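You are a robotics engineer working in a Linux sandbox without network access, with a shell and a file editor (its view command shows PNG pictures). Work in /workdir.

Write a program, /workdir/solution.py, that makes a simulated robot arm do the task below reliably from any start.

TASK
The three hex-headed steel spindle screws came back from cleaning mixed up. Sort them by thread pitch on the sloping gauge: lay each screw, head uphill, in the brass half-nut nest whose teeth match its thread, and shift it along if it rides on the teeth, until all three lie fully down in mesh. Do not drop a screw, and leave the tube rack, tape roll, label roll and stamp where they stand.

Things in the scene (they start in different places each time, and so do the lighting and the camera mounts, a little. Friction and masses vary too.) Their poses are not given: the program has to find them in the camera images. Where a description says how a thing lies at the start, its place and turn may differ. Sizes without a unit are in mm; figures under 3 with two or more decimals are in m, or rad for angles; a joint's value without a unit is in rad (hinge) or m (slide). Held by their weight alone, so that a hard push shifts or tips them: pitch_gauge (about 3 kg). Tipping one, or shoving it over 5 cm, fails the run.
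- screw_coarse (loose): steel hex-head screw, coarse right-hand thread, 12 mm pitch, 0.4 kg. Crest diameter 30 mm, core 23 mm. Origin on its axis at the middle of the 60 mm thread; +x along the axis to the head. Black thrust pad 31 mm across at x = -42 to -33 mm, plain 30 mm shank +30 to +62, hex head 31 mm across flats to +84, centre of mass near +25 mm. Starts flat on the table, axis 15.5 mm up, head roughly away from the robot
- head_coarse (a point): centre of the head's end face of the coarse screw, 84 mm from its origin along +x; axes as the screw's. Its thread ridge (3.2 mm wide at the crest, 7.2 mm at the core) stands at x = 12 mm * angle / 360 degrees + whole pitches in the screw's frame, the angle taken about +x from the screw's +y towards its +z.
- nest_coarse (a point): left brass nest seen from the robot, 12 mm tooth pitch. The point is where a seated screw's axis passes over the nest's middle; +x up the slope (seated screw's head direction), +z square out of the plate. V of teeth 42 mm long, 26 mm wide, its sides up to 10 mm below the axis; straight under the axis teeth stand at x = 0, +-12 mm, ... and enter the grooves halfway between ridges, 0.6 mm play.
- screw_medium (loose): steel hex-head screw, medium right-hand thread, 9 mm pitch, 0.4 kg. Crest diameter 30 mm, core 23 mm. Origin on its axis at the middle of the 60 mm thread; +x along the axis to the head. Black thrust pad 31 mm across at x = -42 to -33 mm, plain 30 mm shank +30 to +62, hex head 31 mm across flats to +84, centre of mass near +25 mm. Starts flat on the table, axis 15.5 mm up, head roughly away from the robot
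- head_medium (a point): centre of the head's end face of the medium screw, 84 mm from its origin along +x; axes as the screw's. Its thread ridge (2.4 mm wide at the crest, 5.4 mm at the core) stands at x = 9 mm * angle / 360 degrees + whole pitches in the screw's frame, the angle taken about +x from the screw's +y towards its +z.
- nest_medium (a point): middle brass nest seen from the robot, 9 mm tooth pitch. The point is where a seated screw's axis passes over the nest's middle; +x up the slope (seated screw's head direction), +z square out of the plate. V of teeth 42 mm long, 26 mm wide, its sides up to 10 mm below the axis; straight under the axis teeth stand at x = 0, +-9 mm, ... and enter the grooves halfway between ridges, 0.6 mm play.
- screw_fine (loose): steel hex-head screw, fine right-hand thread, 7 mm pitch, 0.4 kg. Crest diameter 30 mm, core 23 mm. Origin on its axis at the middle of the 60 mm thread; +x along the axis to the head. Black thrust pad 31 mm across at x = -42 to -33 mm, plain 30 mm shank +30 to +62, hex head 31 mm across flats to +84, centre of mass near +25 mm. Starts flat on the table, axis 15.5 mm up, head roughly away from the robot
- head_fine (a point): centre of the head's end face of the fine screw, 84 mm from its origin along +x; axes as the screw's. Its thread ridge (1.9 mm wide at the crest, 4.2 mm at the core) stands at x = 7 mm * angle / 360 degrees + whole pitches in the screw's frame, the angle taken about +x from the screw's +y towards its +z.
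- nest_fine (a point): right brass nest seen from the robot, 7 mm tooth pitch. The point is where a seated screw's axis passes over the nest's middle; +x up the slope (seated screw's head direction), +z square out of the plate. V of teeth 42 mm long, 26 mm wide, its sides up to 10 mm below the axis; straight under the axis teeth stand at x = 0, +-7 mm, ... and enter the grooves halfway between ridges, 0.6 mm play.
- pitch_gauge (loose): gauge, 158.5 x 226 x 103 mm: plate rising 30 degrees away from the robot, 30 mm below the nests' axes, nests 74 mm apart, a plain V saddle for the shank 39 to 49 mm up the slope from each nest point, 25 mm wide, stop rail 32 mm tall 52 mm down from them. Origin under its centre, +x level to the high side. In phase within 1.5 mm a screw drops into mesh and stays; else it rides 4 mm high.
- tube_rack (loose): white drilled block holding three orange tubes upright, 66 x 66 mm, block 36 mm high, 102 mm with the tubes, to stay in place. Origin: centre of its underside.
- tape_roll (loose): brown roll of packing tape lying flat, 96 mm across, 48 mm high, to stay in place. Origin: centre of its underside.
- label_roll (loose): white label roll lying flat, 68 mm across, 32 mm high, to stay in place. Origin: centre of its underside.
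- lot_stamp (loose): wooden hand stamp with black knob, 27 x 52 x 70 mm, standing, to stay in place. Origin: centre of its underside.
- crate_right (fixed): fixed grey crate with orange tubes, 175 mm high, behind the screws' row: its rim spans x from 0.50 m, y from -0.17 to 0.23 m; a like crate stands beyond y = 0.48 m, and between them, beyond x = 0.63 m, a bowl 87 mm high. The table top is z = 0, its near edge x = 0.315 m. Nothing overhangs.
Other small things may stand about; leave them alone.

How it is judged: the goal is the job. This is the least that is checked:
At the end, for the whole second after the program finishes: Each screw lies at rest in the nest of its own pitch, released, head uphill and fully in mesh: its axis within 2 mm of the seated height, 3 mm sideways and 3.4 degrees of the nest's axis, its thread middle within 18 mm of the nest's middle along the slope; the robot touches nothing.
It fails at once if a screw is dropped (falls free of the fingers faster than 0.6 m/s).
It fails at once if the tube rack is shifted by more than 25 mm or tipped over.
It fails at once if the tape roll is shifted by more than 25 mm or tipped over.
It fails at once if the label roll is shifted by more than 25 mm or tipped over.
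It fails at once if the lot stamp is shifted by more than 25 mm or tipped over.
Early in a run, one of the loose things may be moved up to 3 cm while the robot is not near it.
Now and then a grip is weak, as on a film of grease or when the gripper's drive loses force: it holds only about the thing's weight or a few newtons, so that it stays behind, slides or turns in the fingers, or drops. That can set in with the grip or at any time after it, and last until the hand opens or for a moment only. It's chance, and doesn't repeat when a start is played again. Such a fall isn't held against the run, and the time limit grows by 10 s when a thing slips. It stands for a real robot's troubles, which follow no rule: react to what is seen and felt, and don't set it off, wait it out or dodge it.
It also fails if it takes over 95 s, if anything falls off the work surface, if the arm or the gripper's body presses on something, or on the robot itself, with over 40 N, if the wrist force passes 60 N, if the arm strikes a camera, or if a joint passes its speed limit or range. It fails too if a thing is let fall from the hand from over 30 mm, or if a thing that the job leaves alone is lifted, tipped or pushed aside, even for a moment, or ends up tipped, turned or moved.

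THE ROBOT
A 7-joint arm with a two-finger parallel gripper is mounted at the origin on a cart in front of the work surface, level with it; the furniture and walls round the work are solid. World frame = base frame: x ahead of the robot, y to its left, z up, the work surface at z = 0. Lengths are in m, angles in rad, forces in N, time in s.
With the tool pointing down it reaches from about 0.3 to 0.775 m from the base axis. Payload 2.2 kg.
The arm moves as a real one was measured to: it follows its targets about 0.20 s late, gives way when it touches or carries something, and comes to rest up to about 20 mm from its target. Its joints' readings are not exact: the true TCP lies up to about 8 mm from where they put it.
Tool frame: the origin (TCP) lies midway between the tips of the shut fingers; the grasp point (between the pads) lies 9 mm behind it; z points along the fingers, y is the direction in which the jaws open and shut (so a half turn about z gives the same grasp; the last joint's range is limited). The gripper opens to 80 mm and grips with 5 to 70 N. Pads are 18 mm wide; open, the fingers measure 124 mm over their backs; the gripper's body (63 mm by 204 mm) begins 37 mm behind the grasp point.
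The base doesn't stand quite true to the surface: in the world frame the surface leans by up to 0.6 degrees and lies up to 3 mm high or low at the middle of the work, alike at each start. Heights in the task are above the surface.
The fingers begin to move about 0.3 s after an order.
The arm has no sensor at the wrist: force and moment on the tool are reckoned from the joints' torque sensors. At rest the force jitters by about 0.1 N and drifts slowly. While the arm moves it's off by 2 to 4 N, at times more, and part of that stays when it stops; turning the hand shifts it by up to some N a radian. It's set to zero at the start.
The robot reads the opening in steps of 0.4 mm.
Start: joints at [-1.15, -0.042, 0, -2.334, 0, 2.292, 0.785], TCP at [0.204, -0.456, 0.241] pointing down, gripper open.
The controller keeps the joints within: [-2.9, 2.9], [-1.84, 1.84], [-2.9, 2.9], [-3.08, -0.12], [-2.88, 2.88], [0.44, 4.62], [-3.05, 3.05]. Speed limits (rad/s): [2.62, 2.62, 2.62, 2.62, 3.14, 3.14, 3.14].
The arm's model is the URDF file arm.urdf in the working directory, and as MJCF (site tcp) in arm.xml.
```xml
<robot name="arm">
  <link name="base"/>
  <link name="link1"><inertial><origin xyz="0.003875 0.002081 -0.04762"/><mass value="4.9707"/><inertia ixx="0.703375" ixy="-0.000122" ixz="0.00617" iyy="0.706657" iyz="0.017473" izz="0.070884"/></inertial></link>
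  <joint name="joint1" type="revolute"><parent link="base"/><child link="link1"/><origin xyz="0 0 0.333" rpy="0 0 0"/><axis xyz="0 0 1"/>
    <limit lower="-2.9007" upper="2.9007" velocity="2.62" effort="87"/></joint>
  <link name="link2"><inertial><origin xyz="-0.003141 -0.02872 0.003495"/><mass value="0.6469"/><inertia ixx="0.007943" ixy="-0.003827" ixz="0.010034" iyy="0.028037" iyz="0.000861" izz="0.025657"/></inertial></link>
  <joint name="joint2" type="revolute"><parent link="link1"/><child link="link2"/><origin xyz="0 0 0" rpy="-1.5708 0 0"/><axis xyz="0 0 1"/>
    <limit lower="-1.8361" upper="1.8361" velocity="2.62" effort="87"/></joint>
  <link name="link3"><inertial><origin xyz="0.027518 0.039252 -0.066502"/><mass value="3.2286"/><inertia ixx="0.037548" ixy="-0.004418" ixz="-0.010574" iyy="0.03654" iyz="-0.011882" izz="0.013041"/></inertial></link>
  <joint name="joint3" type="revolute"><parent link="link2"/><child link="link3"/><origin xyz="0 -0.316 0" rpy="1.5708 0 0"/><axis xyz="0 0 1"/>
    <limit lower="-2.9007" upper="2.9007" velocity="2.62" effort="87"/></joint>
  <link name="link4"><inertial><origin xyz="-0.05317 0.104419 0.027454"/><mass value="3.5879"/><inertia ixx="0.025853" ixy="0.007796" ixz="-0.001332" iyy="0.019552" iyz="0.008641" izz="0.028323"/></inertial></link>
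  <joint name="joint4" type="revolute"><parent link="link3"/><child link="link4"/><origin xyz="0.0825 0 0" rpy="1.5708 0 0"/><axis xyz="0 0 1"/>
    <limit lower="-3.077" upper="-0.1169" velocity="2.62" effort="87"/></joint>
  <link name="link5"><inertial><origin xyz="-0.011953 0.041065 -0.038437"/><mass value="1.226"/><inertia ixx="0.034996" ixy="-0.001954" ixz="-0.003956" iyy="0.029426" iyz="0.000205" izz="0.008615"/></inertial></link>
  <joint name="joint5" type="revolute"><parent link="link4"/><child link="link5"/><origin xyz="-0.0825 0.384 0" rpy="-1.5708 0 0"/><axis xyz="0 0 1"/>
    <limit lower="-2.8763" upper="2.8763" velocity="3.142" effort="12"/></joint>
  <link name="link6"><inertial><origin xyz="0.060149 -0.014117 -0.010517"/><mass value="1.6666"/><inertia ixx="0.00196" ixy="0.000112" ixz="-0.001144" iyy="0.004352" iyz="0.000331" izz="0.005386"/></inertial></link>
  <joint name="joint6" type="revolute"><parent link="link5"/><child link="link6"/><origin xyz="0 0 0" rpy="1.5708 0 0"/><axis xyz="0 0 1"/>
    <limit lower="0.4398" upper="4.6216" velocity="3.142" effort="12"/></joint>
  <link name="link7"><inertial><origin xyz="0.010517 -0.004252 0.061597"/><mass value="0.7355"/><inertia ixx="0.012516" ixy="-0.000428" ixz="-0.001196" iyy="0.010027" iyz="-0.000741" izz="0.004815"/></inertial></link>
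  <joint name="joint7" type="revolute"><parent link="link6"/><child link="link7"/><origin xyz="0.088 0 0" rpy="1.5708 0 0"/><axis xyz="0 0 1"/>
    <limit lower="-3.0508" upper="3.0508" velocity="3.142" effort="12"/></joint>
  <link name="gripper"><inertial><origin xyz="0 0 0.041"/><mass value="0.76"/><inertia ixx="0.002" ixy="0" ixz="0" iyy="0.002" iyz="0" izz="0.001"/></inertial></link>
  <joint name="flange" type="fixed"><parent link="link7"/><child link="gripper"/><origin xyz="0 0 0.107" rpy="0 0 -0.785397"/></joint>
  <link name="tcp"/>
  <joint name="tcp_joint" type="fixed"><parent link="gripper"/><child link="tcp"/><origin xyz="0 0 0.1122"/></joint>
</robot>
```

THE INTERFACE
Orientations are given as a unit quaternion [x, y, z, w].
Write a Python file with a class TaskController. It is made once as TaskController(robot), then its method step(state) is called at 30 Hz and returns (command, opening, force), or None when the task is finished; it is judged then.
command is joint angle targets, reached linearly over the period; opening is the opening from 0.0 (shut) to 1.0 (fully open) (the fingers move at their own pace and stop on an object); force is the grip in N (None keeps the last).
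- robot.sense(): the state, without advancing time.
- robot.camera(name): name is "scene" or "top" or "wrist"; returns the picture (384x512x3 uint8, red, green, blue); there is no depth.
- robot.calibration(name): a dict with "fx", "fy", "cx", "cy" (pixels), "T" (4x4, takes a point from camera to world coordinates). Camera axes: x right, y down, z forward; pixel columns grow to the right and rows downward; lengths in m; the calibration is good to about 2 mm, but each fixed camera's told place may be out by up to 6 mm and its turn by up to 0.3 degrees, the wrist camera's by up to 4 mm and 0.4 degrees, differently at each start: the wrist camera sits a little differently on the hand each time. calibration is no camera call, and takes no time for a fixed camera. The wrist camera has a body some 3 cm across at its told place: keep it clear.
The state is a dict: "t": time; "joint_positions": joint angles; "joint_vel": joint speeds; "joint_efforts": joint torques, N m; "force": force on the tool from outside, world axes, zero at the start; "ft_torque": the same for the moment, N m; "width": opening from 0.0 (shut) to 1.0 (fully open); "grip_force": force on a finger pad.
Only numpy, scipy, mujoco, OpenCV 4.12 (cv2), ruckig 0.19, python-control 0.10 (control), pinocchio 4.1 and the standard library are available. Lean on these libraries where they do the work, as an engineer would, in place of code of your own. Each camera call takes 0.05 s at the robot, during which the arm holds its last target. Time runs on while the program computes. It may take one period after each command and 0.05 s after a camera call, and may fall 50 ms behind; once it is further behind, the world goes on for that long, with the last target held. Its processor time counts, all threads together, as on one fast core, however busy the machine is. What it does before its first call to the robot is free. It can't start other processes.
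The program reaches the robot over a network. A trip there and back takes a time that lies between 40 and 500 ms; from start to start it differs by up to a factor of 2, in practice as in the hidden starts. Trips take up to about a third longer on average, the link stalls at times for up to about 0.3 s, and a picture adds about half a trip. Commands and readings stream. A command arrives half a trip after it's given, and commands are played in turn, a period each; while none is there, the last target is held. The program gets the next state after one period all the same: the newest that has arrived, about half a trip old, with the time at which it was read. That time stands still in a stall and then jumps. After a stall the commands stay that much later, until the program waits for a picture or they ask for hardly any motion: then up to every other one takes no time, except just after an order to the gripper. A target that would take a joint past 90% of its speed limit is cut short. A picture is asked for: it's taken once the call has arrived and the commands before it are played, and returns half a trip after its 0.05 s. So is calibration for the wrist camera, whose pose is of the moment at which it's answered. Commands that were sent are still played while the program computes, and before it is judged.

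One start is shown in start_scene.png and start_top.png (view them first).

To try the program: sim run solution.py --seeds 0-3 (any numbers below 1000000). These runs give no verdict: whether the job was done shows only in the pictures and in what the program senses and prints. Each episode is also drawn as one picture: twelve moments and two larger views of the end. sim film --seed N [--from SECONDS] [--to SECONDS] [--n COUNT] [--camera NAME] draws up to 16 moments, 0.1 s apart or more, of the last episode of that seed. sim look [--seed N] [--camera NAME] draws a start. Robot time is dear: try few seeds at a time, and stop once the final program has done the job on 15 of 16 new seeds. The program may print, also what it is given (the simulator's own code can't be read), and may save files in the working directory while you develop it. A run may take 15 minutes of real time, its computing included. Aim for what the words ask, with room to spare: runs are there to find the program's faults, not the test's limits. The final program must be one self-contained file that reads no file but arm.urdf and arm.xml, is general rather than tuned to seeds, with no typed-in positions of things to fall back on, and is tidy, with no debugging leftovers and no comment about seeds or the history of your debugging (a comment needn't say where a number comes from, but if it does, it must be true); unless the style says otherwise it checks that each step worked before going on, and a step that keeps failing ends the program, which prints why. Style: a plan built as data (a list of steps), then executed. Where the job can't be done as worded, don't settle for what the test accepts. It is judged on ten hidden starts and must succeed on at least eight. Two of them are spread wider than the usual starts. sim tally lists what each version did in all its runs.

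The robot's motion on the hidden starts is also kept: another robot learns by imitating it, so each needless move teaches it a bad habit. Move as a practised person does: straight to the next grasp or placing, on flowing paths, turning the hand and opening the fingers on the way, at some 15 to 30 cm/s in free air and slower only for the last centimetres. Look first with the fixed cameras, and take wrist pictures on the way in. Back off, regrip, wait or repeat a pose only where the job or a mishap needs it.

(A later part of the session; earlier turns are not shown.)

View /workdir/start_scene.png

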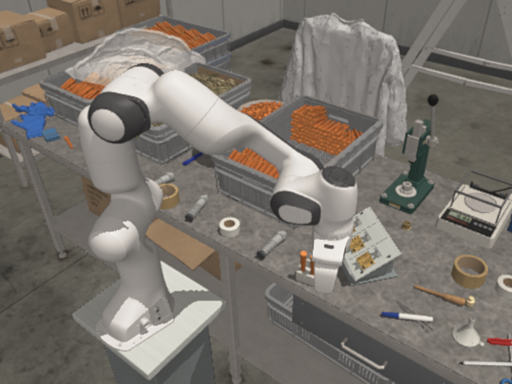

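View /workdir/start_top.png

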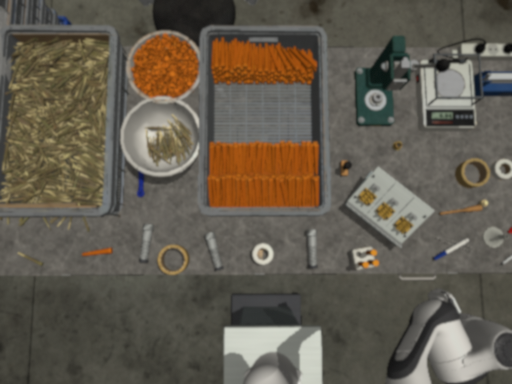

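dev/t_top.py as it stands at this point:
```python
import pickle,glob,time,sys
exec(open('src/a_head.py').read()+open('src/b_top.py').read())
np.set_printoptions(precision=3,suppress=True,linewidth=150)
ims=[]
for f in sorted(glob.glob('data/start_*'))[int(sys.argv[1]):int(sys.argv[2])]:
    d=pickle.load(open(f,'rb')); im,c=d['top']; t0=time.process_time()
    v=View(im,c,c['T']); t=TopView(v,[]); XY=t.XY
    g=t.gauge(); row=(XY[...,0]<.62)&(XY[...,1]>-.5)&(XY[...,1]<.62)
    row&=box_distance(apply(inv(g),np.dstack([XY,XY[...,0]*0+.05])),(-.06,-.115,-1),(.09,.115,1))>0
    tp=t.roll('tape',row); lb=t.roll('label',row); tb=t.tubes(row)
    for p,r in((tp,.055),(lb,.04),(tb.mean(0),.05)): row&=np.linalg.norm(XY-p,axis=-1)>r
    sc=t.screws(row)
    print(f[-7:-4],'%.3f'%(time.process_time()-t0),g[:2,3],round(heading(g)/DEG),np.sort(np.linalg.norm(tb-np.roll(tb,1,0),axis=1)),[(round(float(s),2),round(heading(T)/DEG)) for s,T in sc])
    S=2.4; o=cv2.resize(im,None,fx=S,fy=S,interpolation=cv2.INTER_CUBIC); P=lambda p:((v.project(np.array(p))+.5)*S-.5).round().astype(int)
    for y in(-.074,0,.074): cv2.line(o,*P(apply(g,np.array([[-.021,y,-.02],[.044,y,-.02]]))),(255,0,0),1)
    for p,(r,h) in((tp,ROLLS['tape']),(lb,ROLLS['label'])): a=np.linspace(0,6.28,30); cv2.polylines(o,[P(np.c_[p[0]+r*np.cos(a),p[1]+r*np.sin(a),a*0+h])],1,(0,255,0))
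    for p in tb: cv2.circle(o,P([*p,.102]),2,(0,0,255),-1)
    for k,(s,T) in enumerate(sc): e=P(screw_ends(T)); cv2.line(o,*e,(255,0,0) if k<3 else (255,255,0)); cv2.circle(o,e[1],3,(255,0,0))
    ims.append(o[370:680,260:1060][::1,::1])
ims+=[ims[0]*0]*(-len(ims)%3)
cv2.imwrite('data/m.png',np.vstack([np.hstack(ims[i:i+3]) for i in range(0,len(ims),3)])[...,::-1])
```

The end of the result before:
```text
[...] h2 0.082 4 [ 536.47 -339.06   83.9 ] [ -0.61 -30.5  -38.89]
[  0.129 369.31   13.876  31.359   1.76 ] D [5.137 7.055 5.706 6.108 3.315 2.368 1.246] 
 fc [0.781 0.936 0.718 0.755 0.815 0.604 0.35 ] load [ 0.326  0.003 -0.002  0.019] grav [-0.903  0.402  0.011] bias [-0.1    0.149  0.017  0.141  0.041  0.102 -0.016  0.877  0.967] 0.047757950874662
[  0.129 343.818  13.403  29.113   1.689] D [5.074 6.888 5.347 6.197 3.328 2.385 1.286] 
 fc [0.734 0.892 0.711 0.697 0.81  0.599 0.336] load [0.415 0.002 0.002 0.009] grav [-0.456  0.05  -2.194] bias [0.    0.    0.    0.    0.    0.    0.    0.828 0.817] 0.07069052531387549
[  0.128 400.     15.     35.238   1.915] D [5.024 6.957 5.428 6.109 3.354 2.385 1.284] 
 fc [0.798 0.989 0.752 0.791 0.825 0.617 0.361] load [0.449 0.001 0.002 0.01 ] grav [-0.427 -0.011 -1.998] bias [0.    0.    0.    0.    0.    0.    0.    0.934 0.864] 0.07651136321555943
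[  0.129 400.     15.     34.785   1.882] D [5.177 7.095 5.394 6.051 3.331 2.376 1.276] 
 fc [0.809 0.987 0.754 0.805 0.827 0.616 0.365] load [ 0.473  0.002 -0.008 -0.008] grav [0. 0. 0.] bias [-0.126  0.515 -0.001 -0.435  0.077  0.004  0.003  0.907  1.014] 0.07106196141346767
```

```bash
cd /workdir; cat > src/d_arm.py <<'E'

# ---------------------------------------------------------------- the arm

class Arm:
    """Kinematics, and a model of the soft joint servo that turns a wanted motion into joint targets."""

    LOW = np.array([-2.9, -1.84, -2.9, -3.08, -2.88, 0.44, -3.05])
    HIGH = np.array([2.9, 1.84, 2.9, -0.12, 2.88, 4.62, 3.05])
    POSTURE = np.array([0, 0, 0, -2.2, 0, 2.5, 0])
    POSTURE_WEIGHT = np.array([0.02, 0.02, 1, 0.02, 0.4, 0.02, 0.01])
    FLANGE = 0.1122

    # Fitted to logged free motion: springs and dampers at the joints and at the flange, dry friction,
    # and the loads that the servo's gravity compensation misses.
    JOINT_SPRING = np.array([40, 30, 50, 25, 35, 25, 10])
    FLANGE_SPRING = np.repeat([369, 13.9], 3)
    JOINT_DAMPER = np.array([5.14, 7.06, 5.71, 6.11, 3.32, 2.37, 1.25])
    FLANGE_DAMPER = np.repeat([31.4, 1.76], 3)
    FRICTION = np.array([0.78, 0.94, 0.72, 0.755, 0.815, 0.60, 0.35])
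    TORQUE_BIAS = np.array([-0.10, 0.15, 0.02, 0.14, 0.04, 0.10, -0.016])
    HAND_MASS, HAND_MOMENT = 0.326, np.array([0.003, -0.002, 0.019])
    STRAY_GRAVITY = np.array([0.098, -0.044, 0.0])
    MASS_SCALE = 0.9

    def __init__(self):
        self.model = mujoco.MjModel.from_xml_path("arm.xml")
        self.model.opt.gravity[:] = self.STRAY_GRAVITY
        self.model.opt.disableflags |= mujoco.mjtDisableBit.mjDSBL_CONSTRAINT
        self.data = mujoco.MjData(self.model)

    def fk(self, q):
        self.data.qpos[:] = q
        mujoco.mj_kinematics(self.model, self.data)
        T = np.eye(4)
        T[:3, :3], T[:3, 3] = self.data.site_xmat[0].reshape(3, 3), self.data.site_xpos[0]
        return T

    def jacobian(self, q):
        T, J = self.fk(q), np.zeros((6, 7))
        mujoco.mj_comPos(self.model, self.data)
        mujoco.mj_jacSite(self.model, self.data, J[:3], J[3:], 0)
        return T, J

    def ik(self, goal, q, rest, weight, rounds):
        """Joint angles for a tool pose, as near `rest` as the pose allows and clear of the joint limits."""
        for i in range(rounds):
            T, J = self.jacobian(q)
            error = np.r_[goal[:3, 3] - T[:3, 3], cv2.Rodrigues(goal[:3, :3] @ T[:3, :3].T)[0].ravel()]
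            above, below = (np.exp(np.minimum(d / 0.04, 6)) for d in (q - self.HIGH + 0.1, self.LOW + 0.1 - q))
            give = 1 / (weight + 25 * (above + below))
            pull = -0.5 * give * (weight * (q - rest) + above - below) * (i < rounds - 2)
            step = pull + give * (J.T @ np.linalg.solve((J * give) @ J.T + 1e-6 * np.eye(6), error - J @ pull))
            q = q + step * min(1, 0.25 / (np.abs(step).max() + 1e-12))
        return q

    def posture(self, goal):
        """The preferred joint angles for a tool pose."""
        azimuth = np.arctan2(goal[1, 3], goal[0, 3])
        seed = self.POSTURE + (azimuth, 0, 0, 0, 0, 0, max(azimuth - hand_yaw(goal) - 0.75 * np.pi, -2.8))
        return self.ik(goal, seed, self.POSTURE + (azimuth, 0, 0, 0, 0, 0, 0), self.POSTURE_WEIGHT, 30)

    def track(self, poses, start, end):
        """Joint angles along tool poses, the spare freedom passing evenly from `start` to `end`."""
        path = [start]
        for T, u in zip(poses[1:], progress(poses)[1:]):
            path.append(self.ik(T, path[-1], start + u * (end - start), np.ones(7), 5))
        return np.array(path)

    def spheres(self, q):
        """Spheres that together cover the arm and the hand."""
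        T = self.fk(q)
        joints = self.data.xpos[[2, 3, 4, 5, 7]]
        links = [p for a, b in zip(joints, joints[1:]) for p in np.linspace(a, b, 7)]
        hand = apply(T, np.r_[grid([0], span(0.08, 0.04), [-0.07]), [[0, 0, -0.14], [0.07, -0.02, -0.09], [0, 0, 0]]])
        return [(p, 0.085) for p in links] + [(p, 0.055) for p in hand]

    def servo(self, q):
        T, J = self.jacobian(q)
        at_flange = J.copy()
        at_flange[:3] += np.cross(T[:3, 2] * self.FLANGE, J[3:].T).T
        spring = np.diag(self.JOINT_SPRING) + (at_flange.T * self.FLANGE_SPRING) @ at_flange
        damper = np.diag(self.JOINT_DAMPER) + (at_flange.T * self.FLANGE_DAMPER) @ at_flange
        return T, J, spring, damper

    def target(self, q, speed, acceleration, slip, force, trim):
        """The target whose spring pull drives the arm through q while its tool exerts `force`."""
        T, J, spring, damper = self.servo(q)
        self.data.qvel[:], self.data.qacc[:] = speed, acceleration
        mujoco.mj_inverse(self.model, self.data)
        up = np.array([0, 0, 9.81])
        wrench = np.r_[self.HAND_MASS * up + force, np.cross(T[:3, :3] @ self.HAND_MOMENT, up)]
        torque = self.MASS_SCALE * self.data.qfrc_inverse + damper @ speed + self.FRICTION * slip + \
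            J.T @ wrench + self.TORQUE_BIAS + trim
        return np.clip(q + np.linalg.solve(spring, torque), self.LOW + 0.01, self.HIGH - 0.01)


# ---------------------------------------------------------------- paths

FREE_SPEED, JOINT_SPEED, CONTACT_SPEED = 0.29, 1.4, 0.025
HAND_DOWN = turn(y=np.pi)      # fingers down, the camera on the -x side: over a screw's thread


def hand_yaw(T):
    """The hand's turn about the vertical, counted within the one full turn that the last joint allows."""
    middle = np.arctan2(T[1, 3], T[0, 3]) - 112 * DEG
    return middle + wrap(np.arctan2(-T[0, 1], T[1, 1]) - middle, 2 * np.pi)


def progress(poses):
    travel = np.r_[0, np.cumsum(np.linalg.norm(np.diff(poses[:, :3, 3], axis=0), axis=1) + 1e-7)]
    return travel / travel[-1]


def curve(start, goal, vias, turning=(0.0, 1.0), count=32):
    """Tool poses along a spline guided by `vias`; the hand turns over the share `turning` of the way."""
    points = np.array([start[:3, 3], *vias, goal[:3, 3]])
    degree = min(3, len(points) - 1)
    knots = np.r_[np.zeros(degree), np.linspace(0, 1, len(points) - degree + 1), np.ones(degree)]
    poses = np.tile(np.eye(4), (count, 1, 1))
    poses[:, :3, 3] = BSpline(knots, points, degree)(np.linspace(0, 1, count))
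    u = np.clip((progress(poses) - turning[0]) / (turning[1] - turning[0]), 0, 1)
    u = (u + smoothstep(u))[:, None] / 2
    yaws = [np.array([0, 0, hand_yaw(T)]) for T in (start, goal)]
    leans = [rotvec(turn(*-yaw) @ T @ HAND_DOWN) for yaw, T in zip(yaws, (start, goal))]
    yaw, lean = (Rotation.from_rotvec(a + u * (b - a)) for a, b in (yaws, leans))
    poses[:, :3, :3] = (yaw * lean).as_matrix() @ HAND_DOWN[:3, :3]
    return poses


def timed(poses, joints, gentle_start, gentle_end):
    """Joint angles for each period along a path; at a gentle end the last centimetres are slow."""
    spline = CubicSpline(np.arange(len(joints)), joints)
    u = np.linspace(0, len(joints) - 1, 300)
    steps = np.linalg.norm(np.diff(CubicSpline(np.arange(len(poses)), poses[:, :3, 3])(u), axis=0), axis=1)
    travel = np.cumsum(steps)
    speed = np.full(len(steps), FREE_SPEED)
    if gentle_start:
        speed = np.minimum(speed, 0.08 + 6 * travel)
    if gentle_end:
        speed = np.minimum(speed, CONTACT_SPEED + 5 * (travel[-1] - travel))
    turns = np.abs(np.diff(spline(u), axis=0)).max(1)
    clock = np.r_[0, np.cumsum(np.maximum(steps / speed, turns / JOINT_SPEED) + 1e-7)]
    ramp = np.hanning(int(np.clip(0.7 * np.sqrt(clock[-1]), 0.3, 0.7) / DT) + 2)
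    ticks = np.linspace(0, clock[-1], int(np.ceil(clock[-1] / DT)) + 1)
    ticks = np.convolve(np.pad(ticks, len(ramp) - 2, "edge"), ramp / ramp.sum(), "valid")
    return gaussian_filter1d(np.pad(spline(np.interp(ticks, clock, u)), ((1, 1), (0, 0)), "edge"), 0.8, 0,
                             mode="nearest", truncate=2)


# ---------------------------------------------------------------- the scene and clearances in it

OPENING = 50 * MM
GRIP_DEPTH = 8 * MM            # the finger tips reach this far past the screw's axis
MARGIN = 22 * MM

# Boxes in the tool frame.
HAND_BODY = [np.array(box) * MM for box in (
    ((-31.5, -102, -112), (31.5, 102, -46)),      # gripper body
    ((31, -41, -112), (94, -5, -76)),             # camera and its bracket
    ((-45, -33, -260), (45, 33, -112)),           # wrist, as two crossed boxes
    ((-33, -45, -260), (33, 45, -112)))]
FINGERS = [np.array(box) * MM for box in (((-10, -40, -24), (10, 40, 0)), ((-13, -50, -46), (13, 50, -24)))]
LOAD = [np.array(((-62, -18, -40), (72, 18, 24))) * MM]

Grasp = namedtuple("Grasp", "along lean")      # where on the axis; the hand's lean towards the thread's end


def upright(T, up=(0, 0, 1)):
    """A screw's pose without its turn about its own axis."""
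    U = T.copy()
    U[:3, 1] = unit(np.cross(up, T[:3, 0]))
    U[:3, 2] = np.cross(T[:3, 0], U[:3, 1])
    return U


def hand_on(screw, grasp):
    return screw @ shift(x=grasp.along) @ turn(y=-grasp.lean) @ HAND_DOWN @ shift(z=GRIP_DEPTH)


@dataclass(eq=False)
class Screw:
    T: np.ndarray                  # pose in the world, while it is not held
    kind: str = None
    seat: np.ndarray = None        # pose in the gauge's frame, once it lies in its nest


@dataclass
class Scene:
    gauge: np.ndarray
    rolls: dict = field(default_factory=dict)
    tubes: np.ndarray = None
    screws: list = field(default_factory=list)

    def nest(self, kind):
        return self.gauge @ shift(y=THREADS[kind].nest_y)

    def loose(self):
        return [screw for screw in self.screws if screw.seat is None]

    def seats(self):
        return [screw.seat for screw in self.screws if screw.seat is not None]

    def rack(self):
        """The rack's centre and a half diagonal: its tubes stand on three corners of a square."""
        a, b = max(itertools.combinations(self.tubes, 2), key=lambda pair: np.linalg.norm(pair[0] - pair[1]))
        return (a + b) / 2, unit(a - b) * 47 * MM

    def bystanders(self):
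        """Spheres (x, y, z, radius) over the upper surfaces of the things that must not be touched."""
        spheres = [np.zeros((0, 4))]
        for name, centre in self.rolls.items():
            radius, height = ROLLS[name]
            angles = np.linspace(0, 2 * np.pi, 24, endpoint=False)
            rim = centre + (radius - 5 * MM) * np.c_[np.cos(angles), np.sin(angles)]
            spheres.append(np.c_[np.r_[rim, (rim[::4] + centre) / 2], np.tile((height - 4 * MM, 6 * MM), (30, 1))])
        if self.tubes is not None:
            centre, corner = self.rack()
            corners = centre + np.array([corner, corner[::-1] * (1, -1), -corner, corner[::-1] * (-1, 1)])
            rim = np.linspace(corners, np.roll(corners, 1, 0), 5, endpoint=False).reshape(-1, 2)
            spheres.append(np.c_[rim, np.tile((34 * MM, 2 * MM), (20, 1))])
            spheres += [np.c_[self.tubes, np.tile((z, 10 * MM), (3, 1))] for z in np.arange(TUBE_TOP - 7 * MM, 0.04, -0.013)]
        return np.concatenate(spheres)

    def obstacles(self, but):
        """Spheres over everything loose except the screw `but`."""
        edge = np.r_[grid([-55], span(110, 11), [-2]), grid([92], span(110, 11), [-34]),
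                     grid(np.arange(-45, 90, 15), [-109, 109], [-34])] * MM
        nests = grid([-12, 12, 44], [-74, 0, 74], [-24]) * MM
        spheres = [self.bystanders(), np.c_[apply(self.gauge, edge), np.full(len(edge), 5 * MM)],
                   np.c_[apply(self.gauge, nests), np.full(len(nests), 13 * MM)]]
        for screw in self.screws:
            if screw is not but:
                T = screw.T if screw.seat is None else self.gauge @ screw.seat
                axis = apply(T, grid(np.linspace(PAD_END + 8 * MM, HEAD_END - 8 * MM, 9), [0], [0]))
                spheres.append(np.c_[axis, np.full(9, 18 * MM)])
        return np.concatenate(spheres)


def clearances(poses, boxes, spheres, fixed=True):
    """For each tool pose and each box of the hand, the distance to the spheres and to the crates."""
    R, origin = poses[:, :3, :3].astype(np.float32), poses[:, None, :3, 3].astype(np.float32)
    near = box_distance(spheres[:, :3], origin.min((0, 1)), origin.max((0, 1))) < 0.17
    local, radii = (spheres[near, :3].astype(np.float32) - origin) @ R, spheres[near, 3]
    result = []
    for low, high in boxes:
        gap = (box_distance(local, low, high) - radii).min(1, initial=1.0)
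        if fixed:
            surface = grid(*(np.linspace(a, b, 2 + int((b - a) / 0.035)) for a, b in zip(low, high)))
            points = surface.astype(np.float32) @ R.transpose(0, 2, 1) + origin
            gap = np.min([gap] + [box_distance(points, *crate).min(1) for crate in CRATES], 0)
        result.append(gap)
    return np.array(result).T


def crowding(poses, boxes, spheres):
    """Zero for poses with the full margin all round, and growing as it shrinks."""
    return (np.maximum(1 - clearances(np.array(poses), boxes, spheres) / MARGIN, 0) ** 2).sum(1)


def choose_roll(scene, screw, kind, holds):
    """For hands at `holds` on an upright screw: the turn about its axis that best clears the nest's surroundings."""
    rolls = np.array([0, 6, -6, 12, -12]) * DEG
    poses = [scene.nest(kind) @ shift(x=2 * MM, z=z) @ turn(x=roll) @ hold
             for hold in holds for roll in rolls for z in (0, 30 * MM)]
    cost = crowding(poses, HAND_BODY, scene.obstacles(screw)).reshape(len(holds), len(rolls), 2).max(2) + \
        0.1 * (rolls / rolls.max()) ** 2
    return rolls[cost.argmin(1)], cost.min(1)


def choose_grasp(scene, screw):
    """The grasp nearest to upright over the centre of mass that leaves room at the screw and at its nest."""
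    grasps = [Grasp(*g) for g in grid(np.array([27, 37, 47, 17]) * MM, np.arange(-20, 26, 5) * DEG)]
    holds = [hand_on(np.eye(4), grasp) for grasp in grasps]
    poses = [upright(screw.T) @ hold @ shift(z=-back) for hold in holds for back in (0, 30 * MM, 60 * MM)]
    cost = crowding(poses, HAND_BODY + FINGERS, scene.obstacles(screw)).reshape(-1, 3).max(1)
    cost += [0.1 * abs(g.along - 27 * MM) / (10 * MM) + 0.15 * (g.lean / (20 * DEG)) ** 2 for g in grasps]
    best = np.argsort(cost)[:12]
    if screw.kind:
        cost[best] += 0.5 * choose_roll(scene, screw, screw.kind, [holds[i] for i in best])[1]
    return grasps[min(best, key=lambda i: cost[i])]


def route(start, goal, leave, arrive, boxes, spheres):
    """The shortest of a family of arcs that keeps the margin, or failing that the most open one.
    It sets off along the vector `leave` and comes in from the direction of `arrive`."""
    a, b = start[:3, 3] + leave, goal[:3, 3] + arrive
    far = np.linalg.norm((b - a)[:2])
    arcs = []
    for rise, pull in grid([0, 0.025, 0.05, 0.08, 0.12, 0.17], [0, 0.04, 0.08, 0.13]):
        middle = a + np.array([[0.2], [0.8]]) * (b - a)
        middle[:, 2] = np.maximum(middle[:, 2], min(a[2], b[2]) + rise)
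        middle[:, 0] -= pull
        if middle[:, 0].min() > 0.33 or not pull:
            arcs.append([a, *middle, b])
    arcs.sort(key=lambda arc: np.linalg.norm(np.diff(arc, axis=0), axis=1).sum() + 0.3 * arc[1][2])
    length = far + np.linalg.norm(leave) + np.linalg.norm(arrive)
    turning = (min(0.7 * np.linalg.norm(leave) / length, 0.4), 1.0)
    best = None
    for arc in arcs:
        poses = curve(start, goal, arc, turning)
        gaps = clearances(poses, boxes, spheres)
        ends = [gaps[i] - 2 * MM + 0.25 * np.linalg.norm(poses[:, :3, 3] - poses[i, :3, 3], axis=1)[:, None]
                for i in (0, -1)]
        shortfall = (np.minimum(np.minimum(*ends), MARGIN) - gaps).max()
        if best is None or shortfall < best[0] - MM:
            best = shortfall, poses
        if shortfall <= 0:
            break
    return best[1]

E
cat > dev/t_plan.py <<'E'
import pickle,glob,time,sys
exec(''.join(open(f'src/{n}.py').read() for n in('a_head','b_top','d_arm')))
np.set_printoptions(precision=2,suppress=True,linewidth=190)
arm=Arm(); q0=np.array([-1.15,-.042,0,-2.334,0,2.292,.785])
for f in sorted(glob.glob('data/start_*')):
    d=pickle.load(open(f,'rb')); im,c=d['top']
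    t=TopView(View(im,c,c['T']),arm.spheres(q0)); XY=t.XY
    g=t.gauge(); row=(XY[...,0]<.62)&(XY[...,1]>-.4)&(XY[...,1]<.62)
    sc=Scene(g,{n:t.roll(n,row) for n in ROLLS},t.tubes(row))
    for s,T in t.screws(row)[:3]:
        if T[0,0]<0: T=T@shift(x=.042)@turn(z=np.pi)
        sc.screws.append(Screw(T))
    print(f)
    for s in sorted(sc.screws,key=lambda s:s.T[1,3]):
        s.kind='coarse'; t0=time.process_time(); gr=choose_grasp(sc,s); t1=time.process_time(); H=hand_on(s.T,gr); hold=hand_on(np.eye(4),gr); ob=sc.obstacles(s)
        r=choose_roll(sc,s,s.kind,[hold])[0][0]; P=sc.nest(s.kind)@turn(x=r)@hold; P2=sc.nest(s.kind)@shift(z=.035)@turn(x=r)@hold
        qa=arm.posture(H); qb=arm.posture(P2); t2=time.process_time()
        ps=route(H,P2,-H[:3,2]*.05,g[:3,2]*.03,HAND_BODY+FINGERS+LOAD,ob); t3=time.process_time(); js=arm.track(ps,qa,qb); tr=timed(ps,js,True,False); t4=time.process_time()
        err=max(np.abs(twist(inv(p)@arm.fk(j))).max() for p,j in zip(ps,js))
        print('  y%.2f g %d %3d roll %3d'%(s.T[1,3],round(gr.along*1000),round(gr.lean/DEG),round(r/DEG)),(clearances(H[None],HAND_BODY+FINGERS,ob)[0]*1000).astype(int),(clearances(P[None],HAND_BODY,ob)[0]*1000).astype(int),qa[[2,4,6]],qb[[2,4,5,6]],'zmax %.2f T %.1f acc %.1f err %.4f dq %.2f cpu %.2f %.2f %.2f'%(ps[:,2,3].max(),len(tr)/30,np.abs(np.diff(tr,2,axis=0)).max()*900,err,np.abs(js[-1]-qb).max(),t1-t0,t3-t2,t4-t3))
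E
OMP_NUM_THREADS=1 python3 dev/t_plan.py
```

```text
data/start_000.pkl
  y-0.18 g 47   0 roll   0 [-37  40   7   0   5  -3] [18 65 58 59] [ 0.01 -0.02 -2.05] [-0.27 -0.18  3.13 -1.91] zmax 0.14 T 1.8 acc 9.0 err 0.0000 dq 0.00 cpu 0.03 0.13 0.01
  y0.13 g 27   0 roll  12 [20 56 23 34 47 38] [21 55 65 65] [ 0.01 -0.02 -2.11] [ 0.28 -0.09  3.25 -2.2 ] zmax 0.22 T 3.3 acc 9.3 err 0.0000 dq 0.00 cpu 0.03 0.10 0.01
  y0.46 g 47  10 roll   6 [15 52 15 27 30 31] [15 43 52 52] [-0.09 -0.16 -1.42] [-0.09  0.06  3.44 -2.18] zmax 0.22 T 5.7 acc 16.7 err 0.0000 dq 2.44 cpu 0.03 0.15 0.01
data/start_001.pkl
  y-0.28 g 17  10 roll  12 [-15  10  35  40   1 -12] [27  8 52 64] [ 0.07  0.02 -2.66] [ 0.86 -0.5   3.32 -2.63] zmax 0.17 T 2.1 acc 24.6 err 0.0000 dq 0.00 cpu 0.03 0.13 0.01
  y-0.17 g 47   0 roll   0 [ 1 49 14 26 40 33] [19 65 87 75] [ 0.02 -0.03 -2.65] [ 0.45 -0.02  3.2  -2.73] zmax 0.17 T 2.0 acc 12.2 err 0.0000 dq 0.00 cpu 0.03 0.09 0.01
  y0.20 g 27   0 roll   0 [ 3 96 29 36 45 33] [18 27 81 76] [ 0.01 -0.02 -2.28] [ 0.46 -0.14  3.24 -2.65] zmax 0.22 T 5.5 acc 18.0 err 0.0001 dq 2.42 cpu 0.03 0.11 0.01
data/start_002.pkl
  y-0.17 g 17  25 roll  12 [-8 45 43 48 26 19] [-7  7 20 27] [-0.05  0.05 -2.29] [-0.   -0.1   3.98 -2.12] zmax 0.22 T 2.2 acc 14.2 err 0.0000 dq 0.00 cpu 0.03 0.08 0.01
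  y0.17 g 37   0 roll  12 [20 88 19 27 23 17] [25 55 71 68] [ 0.01 -0.02 -1.7 ] [ 0.37 -0.1   3.24 -2.26] zmax 0.22 T 3.4 acc 9.8 err 0.0000 dq 0.00 cpu 0.03 0.10 0.01
  y0.26 g 17  20 roll  12 [-14  15  14  21   7   9] [-4  5 29 38] [-0.17  0.06 -2.1 ] [ 0.01 -0.15  3.85 -2.1 ] zmax 0.17 T 4.5 acc 18.7 err 0.0000 dq 0.00 cpu 0.03 0.14 0.01
data/start_003.pkl
  y-0.15 g 17   5 roll  12 [-6 54 32 33 15  5] [22 15 60 72] [-0.06 -0.07 -1.96] [ 0.66 -0.47  3.34 -2.35] zmax 0.22 T 4.4 acc 27.0 err 0.0039 dq 3.11 cpu 0.03 0.09 0.01
  y0.20 g 17   0 roll  12 [ 1 84 23 28 25 12] [24 20 70 81] [ 0.01 -0.03 -2.4 ] [ 0.73 -0.16  3.21 -2.6 ] zmax 0.22 T 4.1 acc 8.9 err 0.0000 dq 3.15 cpu 0.03 0.10 0.01
  y0.45 g 27  -5 roll   6 [32 50 20 23 59 52] [22 33 85 75] [ 0.02 -0.   -2.24] [ 0.41  0.21  3.1  -2.77] zmax 0.22 T 4.1 acc 15.2 err 0.0000 dq 0.00 cpu 0.03 0.10 0.01
data/start_004.pkl
  y-0.30 g 47  -5 roll   6 [-23   3  16  22   8  -9] [15 62 59 57] [-0.07 -0.09  2.45] [ 0.04 -0.01  3.05 -2.18] zmax 0.15 T 4.2 acc 17.9 err 0.0000 dq 0.01 cpu 0.03 0.11 0.01
  y-0.16 g 17  20 roll  12 [ 0 58 57 50 32 22] [-18  31  26  18] [-0.05  0.04 -2.28] [-0.   -0.07  3.82 -2.1 ] zmax 0.22 T 2.4 acc 26.0 err 0.0000 dq 0.00 cpu 0.03 0.08 0.01
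  y0.44 g 37  -5 roll  12 [ 4 52 20 31 44 33] [14 62 62 59] [ 0.04  0.06 -1.61] [ 0.27  0.15  3.09 -2.41] zmax 0.22 T 3.9 acc 4.0 err 0.0000 dq 0.00 cpu 0.03 0.10 0.01
data/start_005.pkl
  y-0.11 g 47  10 roll  12 [15 70 19 29 33 32] [-5 38 39 37] [ 0.17 -0.08 -2.76] [ 0.19 -0.38  3.49 -2.02] zmax 0.15 T 3.6 acc 22.7 err 0.0000 dq 0.00 cpu 0.03 0.13 0.01
  y0.14 g 37   0 roll  12 [ 3 68 12 21 24 12] [-5 55 46 41] [ 0.01 -0.02 -1.84] [ 0.43 -0.09  3.23 -2.33] zmax 0.22 T 3.5 acc 10.6 err 0.0000 dq 0.00 cpu 0.03 0.14 0.01
  y0.28 g 17  20 roll  12 [-38   0  17   4  10   0] [-26  31  25  18] [-0.32 -0.09 -1.65] [ 0.03 -0.23  3.85 -2.09] zmax 0.22 T 6.6 acc 32.8 err 0.0215 dq 2.47 cpu 0.03 0.15 0.01
data/start_006.pkl
  y-0.14 g 37   0 roll  12 [15 50 21 26 49 41] [23 55 77 72] [ 0.14 -0.31 -2.89] [ 0.55 -0.03  3.19 -2.52] zmax 0.22 T 3.8 acc 12.7 err 0.0000 dq 0.00 cpu 0.03 0.10 0.01
  y0.18 g 27   0 roll  12 [ 3 94 36 46 44 32] [18 28 73 67] [ 0.01 -0.02 -2.07] [ 0.55 -0.1   3.22 -2.46] zmax 0.22 T 3.9 acc 30.0 err 0.0002 dq 0.00 cpu 0.03 0.11 0.01
  y0.38 g 27  -5 roll  12 [-1 60 45 55 61 50] [21 35 77 71] [ 0.03  0.04 -1.79] [ 0.46  0.3   3.07 -2.76] zmax 0.17 T 3.7 acc 6.9 err 0.0000 dq 0.00 cpu 0.03 0.15 0.01
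data/start_007.pkl
  y-0.28 g 47   0 roll  12 [-25   0  11  18   9 -12] [-4 55 46 42] [-0.01  0.02  2.32] [ 0.39 -0.06  3.22 -2.31] zmax 0.15 T 4.3 acc 17.7 err 0.0000 dq 0.02 cpu 0.03 0.11 0.01
  y-0.05 g 37   5 roll  12 [16 88 17 28 38 28] [-11  47  35  32] [ 0.06 -0.02 -2.58] [ 0.27 -0.31  3.39 -2.07] zmax 0.22 T 4.3 acc 16.4 err 0.0000 dq 3.02 cpu 0.03 0.13 0.01
  y0.21 g 47   0 roll  12 [ 7 60  8 21 42 33] [-4 55 46 42] [ 0.01 -0.02 -1.76] [ 0.39 -0.06  3.22 -2.31] zmax 0.22 T 3.7 acc 9.4 err 0.0000 dq 0.00 cpu 0.03 0.16 0.01
data/start_008.pkl
  y-0.14 g 17   0 roll  12 [15 81 43 48 53 43] [-10   5  59  49] [ 0.01 -0.03 -2.17] [ 0.79 -0.23  3.22 -2.59] zmax 0.14 T 2.6 acc 9.8 err 0.0000 dq 0.00 cpu 0.03 0.09 0.01
  y0.11 g 37   0 roll  12 [25 54 18 30 52 43] [-13  25  61  48] [ 0.01 -0.02 -2.09] [ 0.79 -0.1   3.18 -2.68] zmax 0.22 T 4.2 acc 13.5 err 0.0000 dq 3.15 cpu 0.03 0.11 0.01
  y0.42 g 17  25 roll   6 [-1  9 24 24 14  6] [-18  -3  15  24] [-0.38 -0.17 -1.48] [ 0.04 -0.44  4.02 -2.22] zmax 0.22 T 5.9 acc 21.2 err 0.0000 dq 0.00 cpu 0.03 0.15 0.01
data/start_009.pkl
  y-0.03 g 27   0 roll  12 [19 87 26 36 20 10] [17 55 83 74] [ 0.01 -0.03 -2.58] [ 0.71  0.04  3.12 -2.82] zmax 0.22 T 3.8 acc 11.6 err 0.0000 dq 3.01 cpu 0.03 0.10 0.01
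  y0.19 g 47   5 roll  12 [ 9 68 15 25 39 38] [21 46 85 77] [-0.07 -0.09 -1.75] [ 0.74 -0.12  3.2  -2.7 ] zmax 0.22 T 4.2 acc 10.8 err 0.0000 dq 3.15 cpu 0.03 0.14 0.01
  y0.45 g 27  10 roll  12 [22 16 21 29 32 33] [15 41 79 69] [-0.01 -0.05 -2.16] [ 0.67 -0.52  3.37 -2.38] zmax 0.22 T 4.3 acc 4.8 err 0.0000 dq 3.10 cpu 0.03 0.15 0.01
data/start_010.pkl
  y-0.13 g 27  -5 roll  12 [19 74 32 43 71 61] [25 62 74 70] [-0.02 -0.09 -2.65] [ 0.31  0.19  3.08 -2.5 ] zmax 0.22 T 2.5 acc 5.6 err 0.0000 dq 0.00 cpu 0.03 0.09 0.01
  y0.25 g 27   0 roll  12 [-34  27  13   0   4  -2] [20 55 68 66] [ 0.01 -0.02 -2.45] [ 0.35 -0.06  3.22 -2.31] zmax 0.22 T 4.0 acc 19.6 err 0.0000 dq 0.00 cpu 0.03 0.15 0.01
  y0.39 g 17   5 roll  12 [15 25 37 33 45 38] [ 8 48 56 53] [ 0.   -0.03 -2.18] [ 0.25 -0.28  3.38 -2.09] zmax 0.22 T 4.7 acc 6.8 err 0.0000 dq 3.04 cpu 0.03 0.14 0.01
data/start_011.pkl
  y-0.15 g 17  -5 roll  12 [-8 67 24 29 12  3] [ 9  0 57 52] [ 0.02  0.   -2.24] [ 0.38 -0.    3.19 -2.31] zmax 0.22 T 2.3 acc 10.4 err 0.0000 dq 0.00 cpu 0.03 0.09 0.01
  y0.23 g 47  -5 roll   6 [ 3 60 20 30 12 -1] [22 30 64 62] [ 0.04  0.03 -2.05] [ 0.06  0.01  3.1  -2.21] zmax 0.22 T 3.3 acc 4.2 err 0.0000 dq 0.00 cpu 0.03 0.11 0.01
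  y0.45 g 27   0 roll  12 [ 2 63  9 12 35 30] [12  3 57 53] [ 0.01 -0.01 -1.37] [ 0.31 -0.21  3.3  -2.12] zmax 0.22 T 5.2 acc 17.2 err 0.0000 dq 0.00 cpu 0.03 0.16 0.01
data/start_012.pkl
  y-0.08 g 47   0 roll  12 [18 78 24 32 40 32] [-7 29 38 35] [ 0.01 -0.03 -2.28] [ 0.38 -0.15  3.26 -2.2 ] zmax 0.17 T 2.5 acc 9.7 err 0.0000 dq 0.00 cpu 0.03 0.09 0.01
  y0.27 g 17  25 roll  12 [-25  29   5   6  -1 -10] [-35  21  24  15] [-0.33  0.16 -1.92] [-0.01 -0.08  4.03 -2.13] zmax 0.13 T 3.1 acc 4.9 err 0.0000 dq 0.00 cpu 0.03 0.15 0.01
  y0.35 g 17  -5 roll  12 [ 6 55 32 38 13  7] [-19  21  29  23] [ 0.04  0.06 -1.6 ] [ 0.42 -0.02  3.2  -2.32] zmax 0.17 T 3.6 acc 9.9 err 0.0000 dq 0.00 cpu 0.03 0.15 0.01
data/start_013.pkl
  y-0.15 g 27  10 roll  12 [ 9 64 62 55 30 20] [-17   4  26  22] [ 0.11 -0.1  -2.58] [ 0.13 -0.33  3.54 -2.03] zmax 0.22 T 4.7 acc 28.9 err 0.0000 dq 2.76 cpu 0.03 0.09 0.01
  y0.17 g 17   0 roll  12 [ 0 63 29 32 54 42] [-17   9  33  29] [ 0.01 -0.03 -2.53] [ 0.38 -0.17  3.27 -2.23] zmax 0.22 T 3.5 acc 9.8 err 0.0000 dq 0.00 cpu 0.03 0.10 0.01
  y0.38 g 47 -10 roll  12 [ 8 66 23 29 52 43] [ 2 66 58 56] [ 0.06  0.11 -1.64] [ 0.2   0.31  2.91 -2.6 ] zmax 0.22 T 3.5 acc 3.8 err 0.0000 dq 0.00 cpu 0.03 0.14 0.01
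data/start_014.pkl
  y-0.18 g 17  10 roll  12 [ 14 104  61  60  64  54] [ 6 42 80 68] [-0.14  0.01 -2.01] [ 0.72 -0.58  3.37 -2.41] zmax 0.14 T 2.3 acc 11.2 err 0.0000 dq 0.00 cpu 0.03 0.08 0.01
  y0.13 g 27   0 roll  12 [21 51 25 34 55 48] [10 55 81 70] [ 0.01 -0.03 -2.26] [ 0.77 -0.01  3.11 -2.83] zmax 0.22 T 4.0 acc 9.8 err 0.0000 dq 3.08 cpu 0.03 0.10 0.01
  y0.35 g 17  10 roll  12 [12 16 64 64 63 53] [ 6 42 80 68] [-0.12 -0.21 -1.16] [ 0.72 -0.58  3.37 -2.41] zmax 0.22 T 4.2 acc 4.2 err 0.0000 dq 3.09 cpu 0.03 0.14 0.01
data/start_015.pkl
  y-0.10 g 47   0 roll  12 [18 77 15 24 17  7] [ 1 53 46 43] [ 0.02 -0.04 -2.76] [ 0.26 -0.06  3.23 -2.19] zmax 0.22 T 2.8 acc 11.5 err 0.0000 dq 0.00 cpu 0.03 0.12 0.01
  y0.15 g 17  10 roll  12 [-2 93 38 40 45 40] [-20  40  17  11] [-0.34 -0.14 -1.16] [ 0.03 -0.13  3.58 -2.05] zmax 0.22 T 5.0 acc 25.5 err 0.0026 dq 2.29 cpu 0.03 0.10 0.01
  y0.42 g 27  10 roll  12 [11 16 11 17 21 23] [-15  41  20  17] [-0.05 -0.11 -1.85] [ 0.04 -0.14  3.56 -2.05] zmax 0.22 T 3.9 acc 16.1 err 0.0000 dq 0.00 cpu 0.03 0.14 0.01
```

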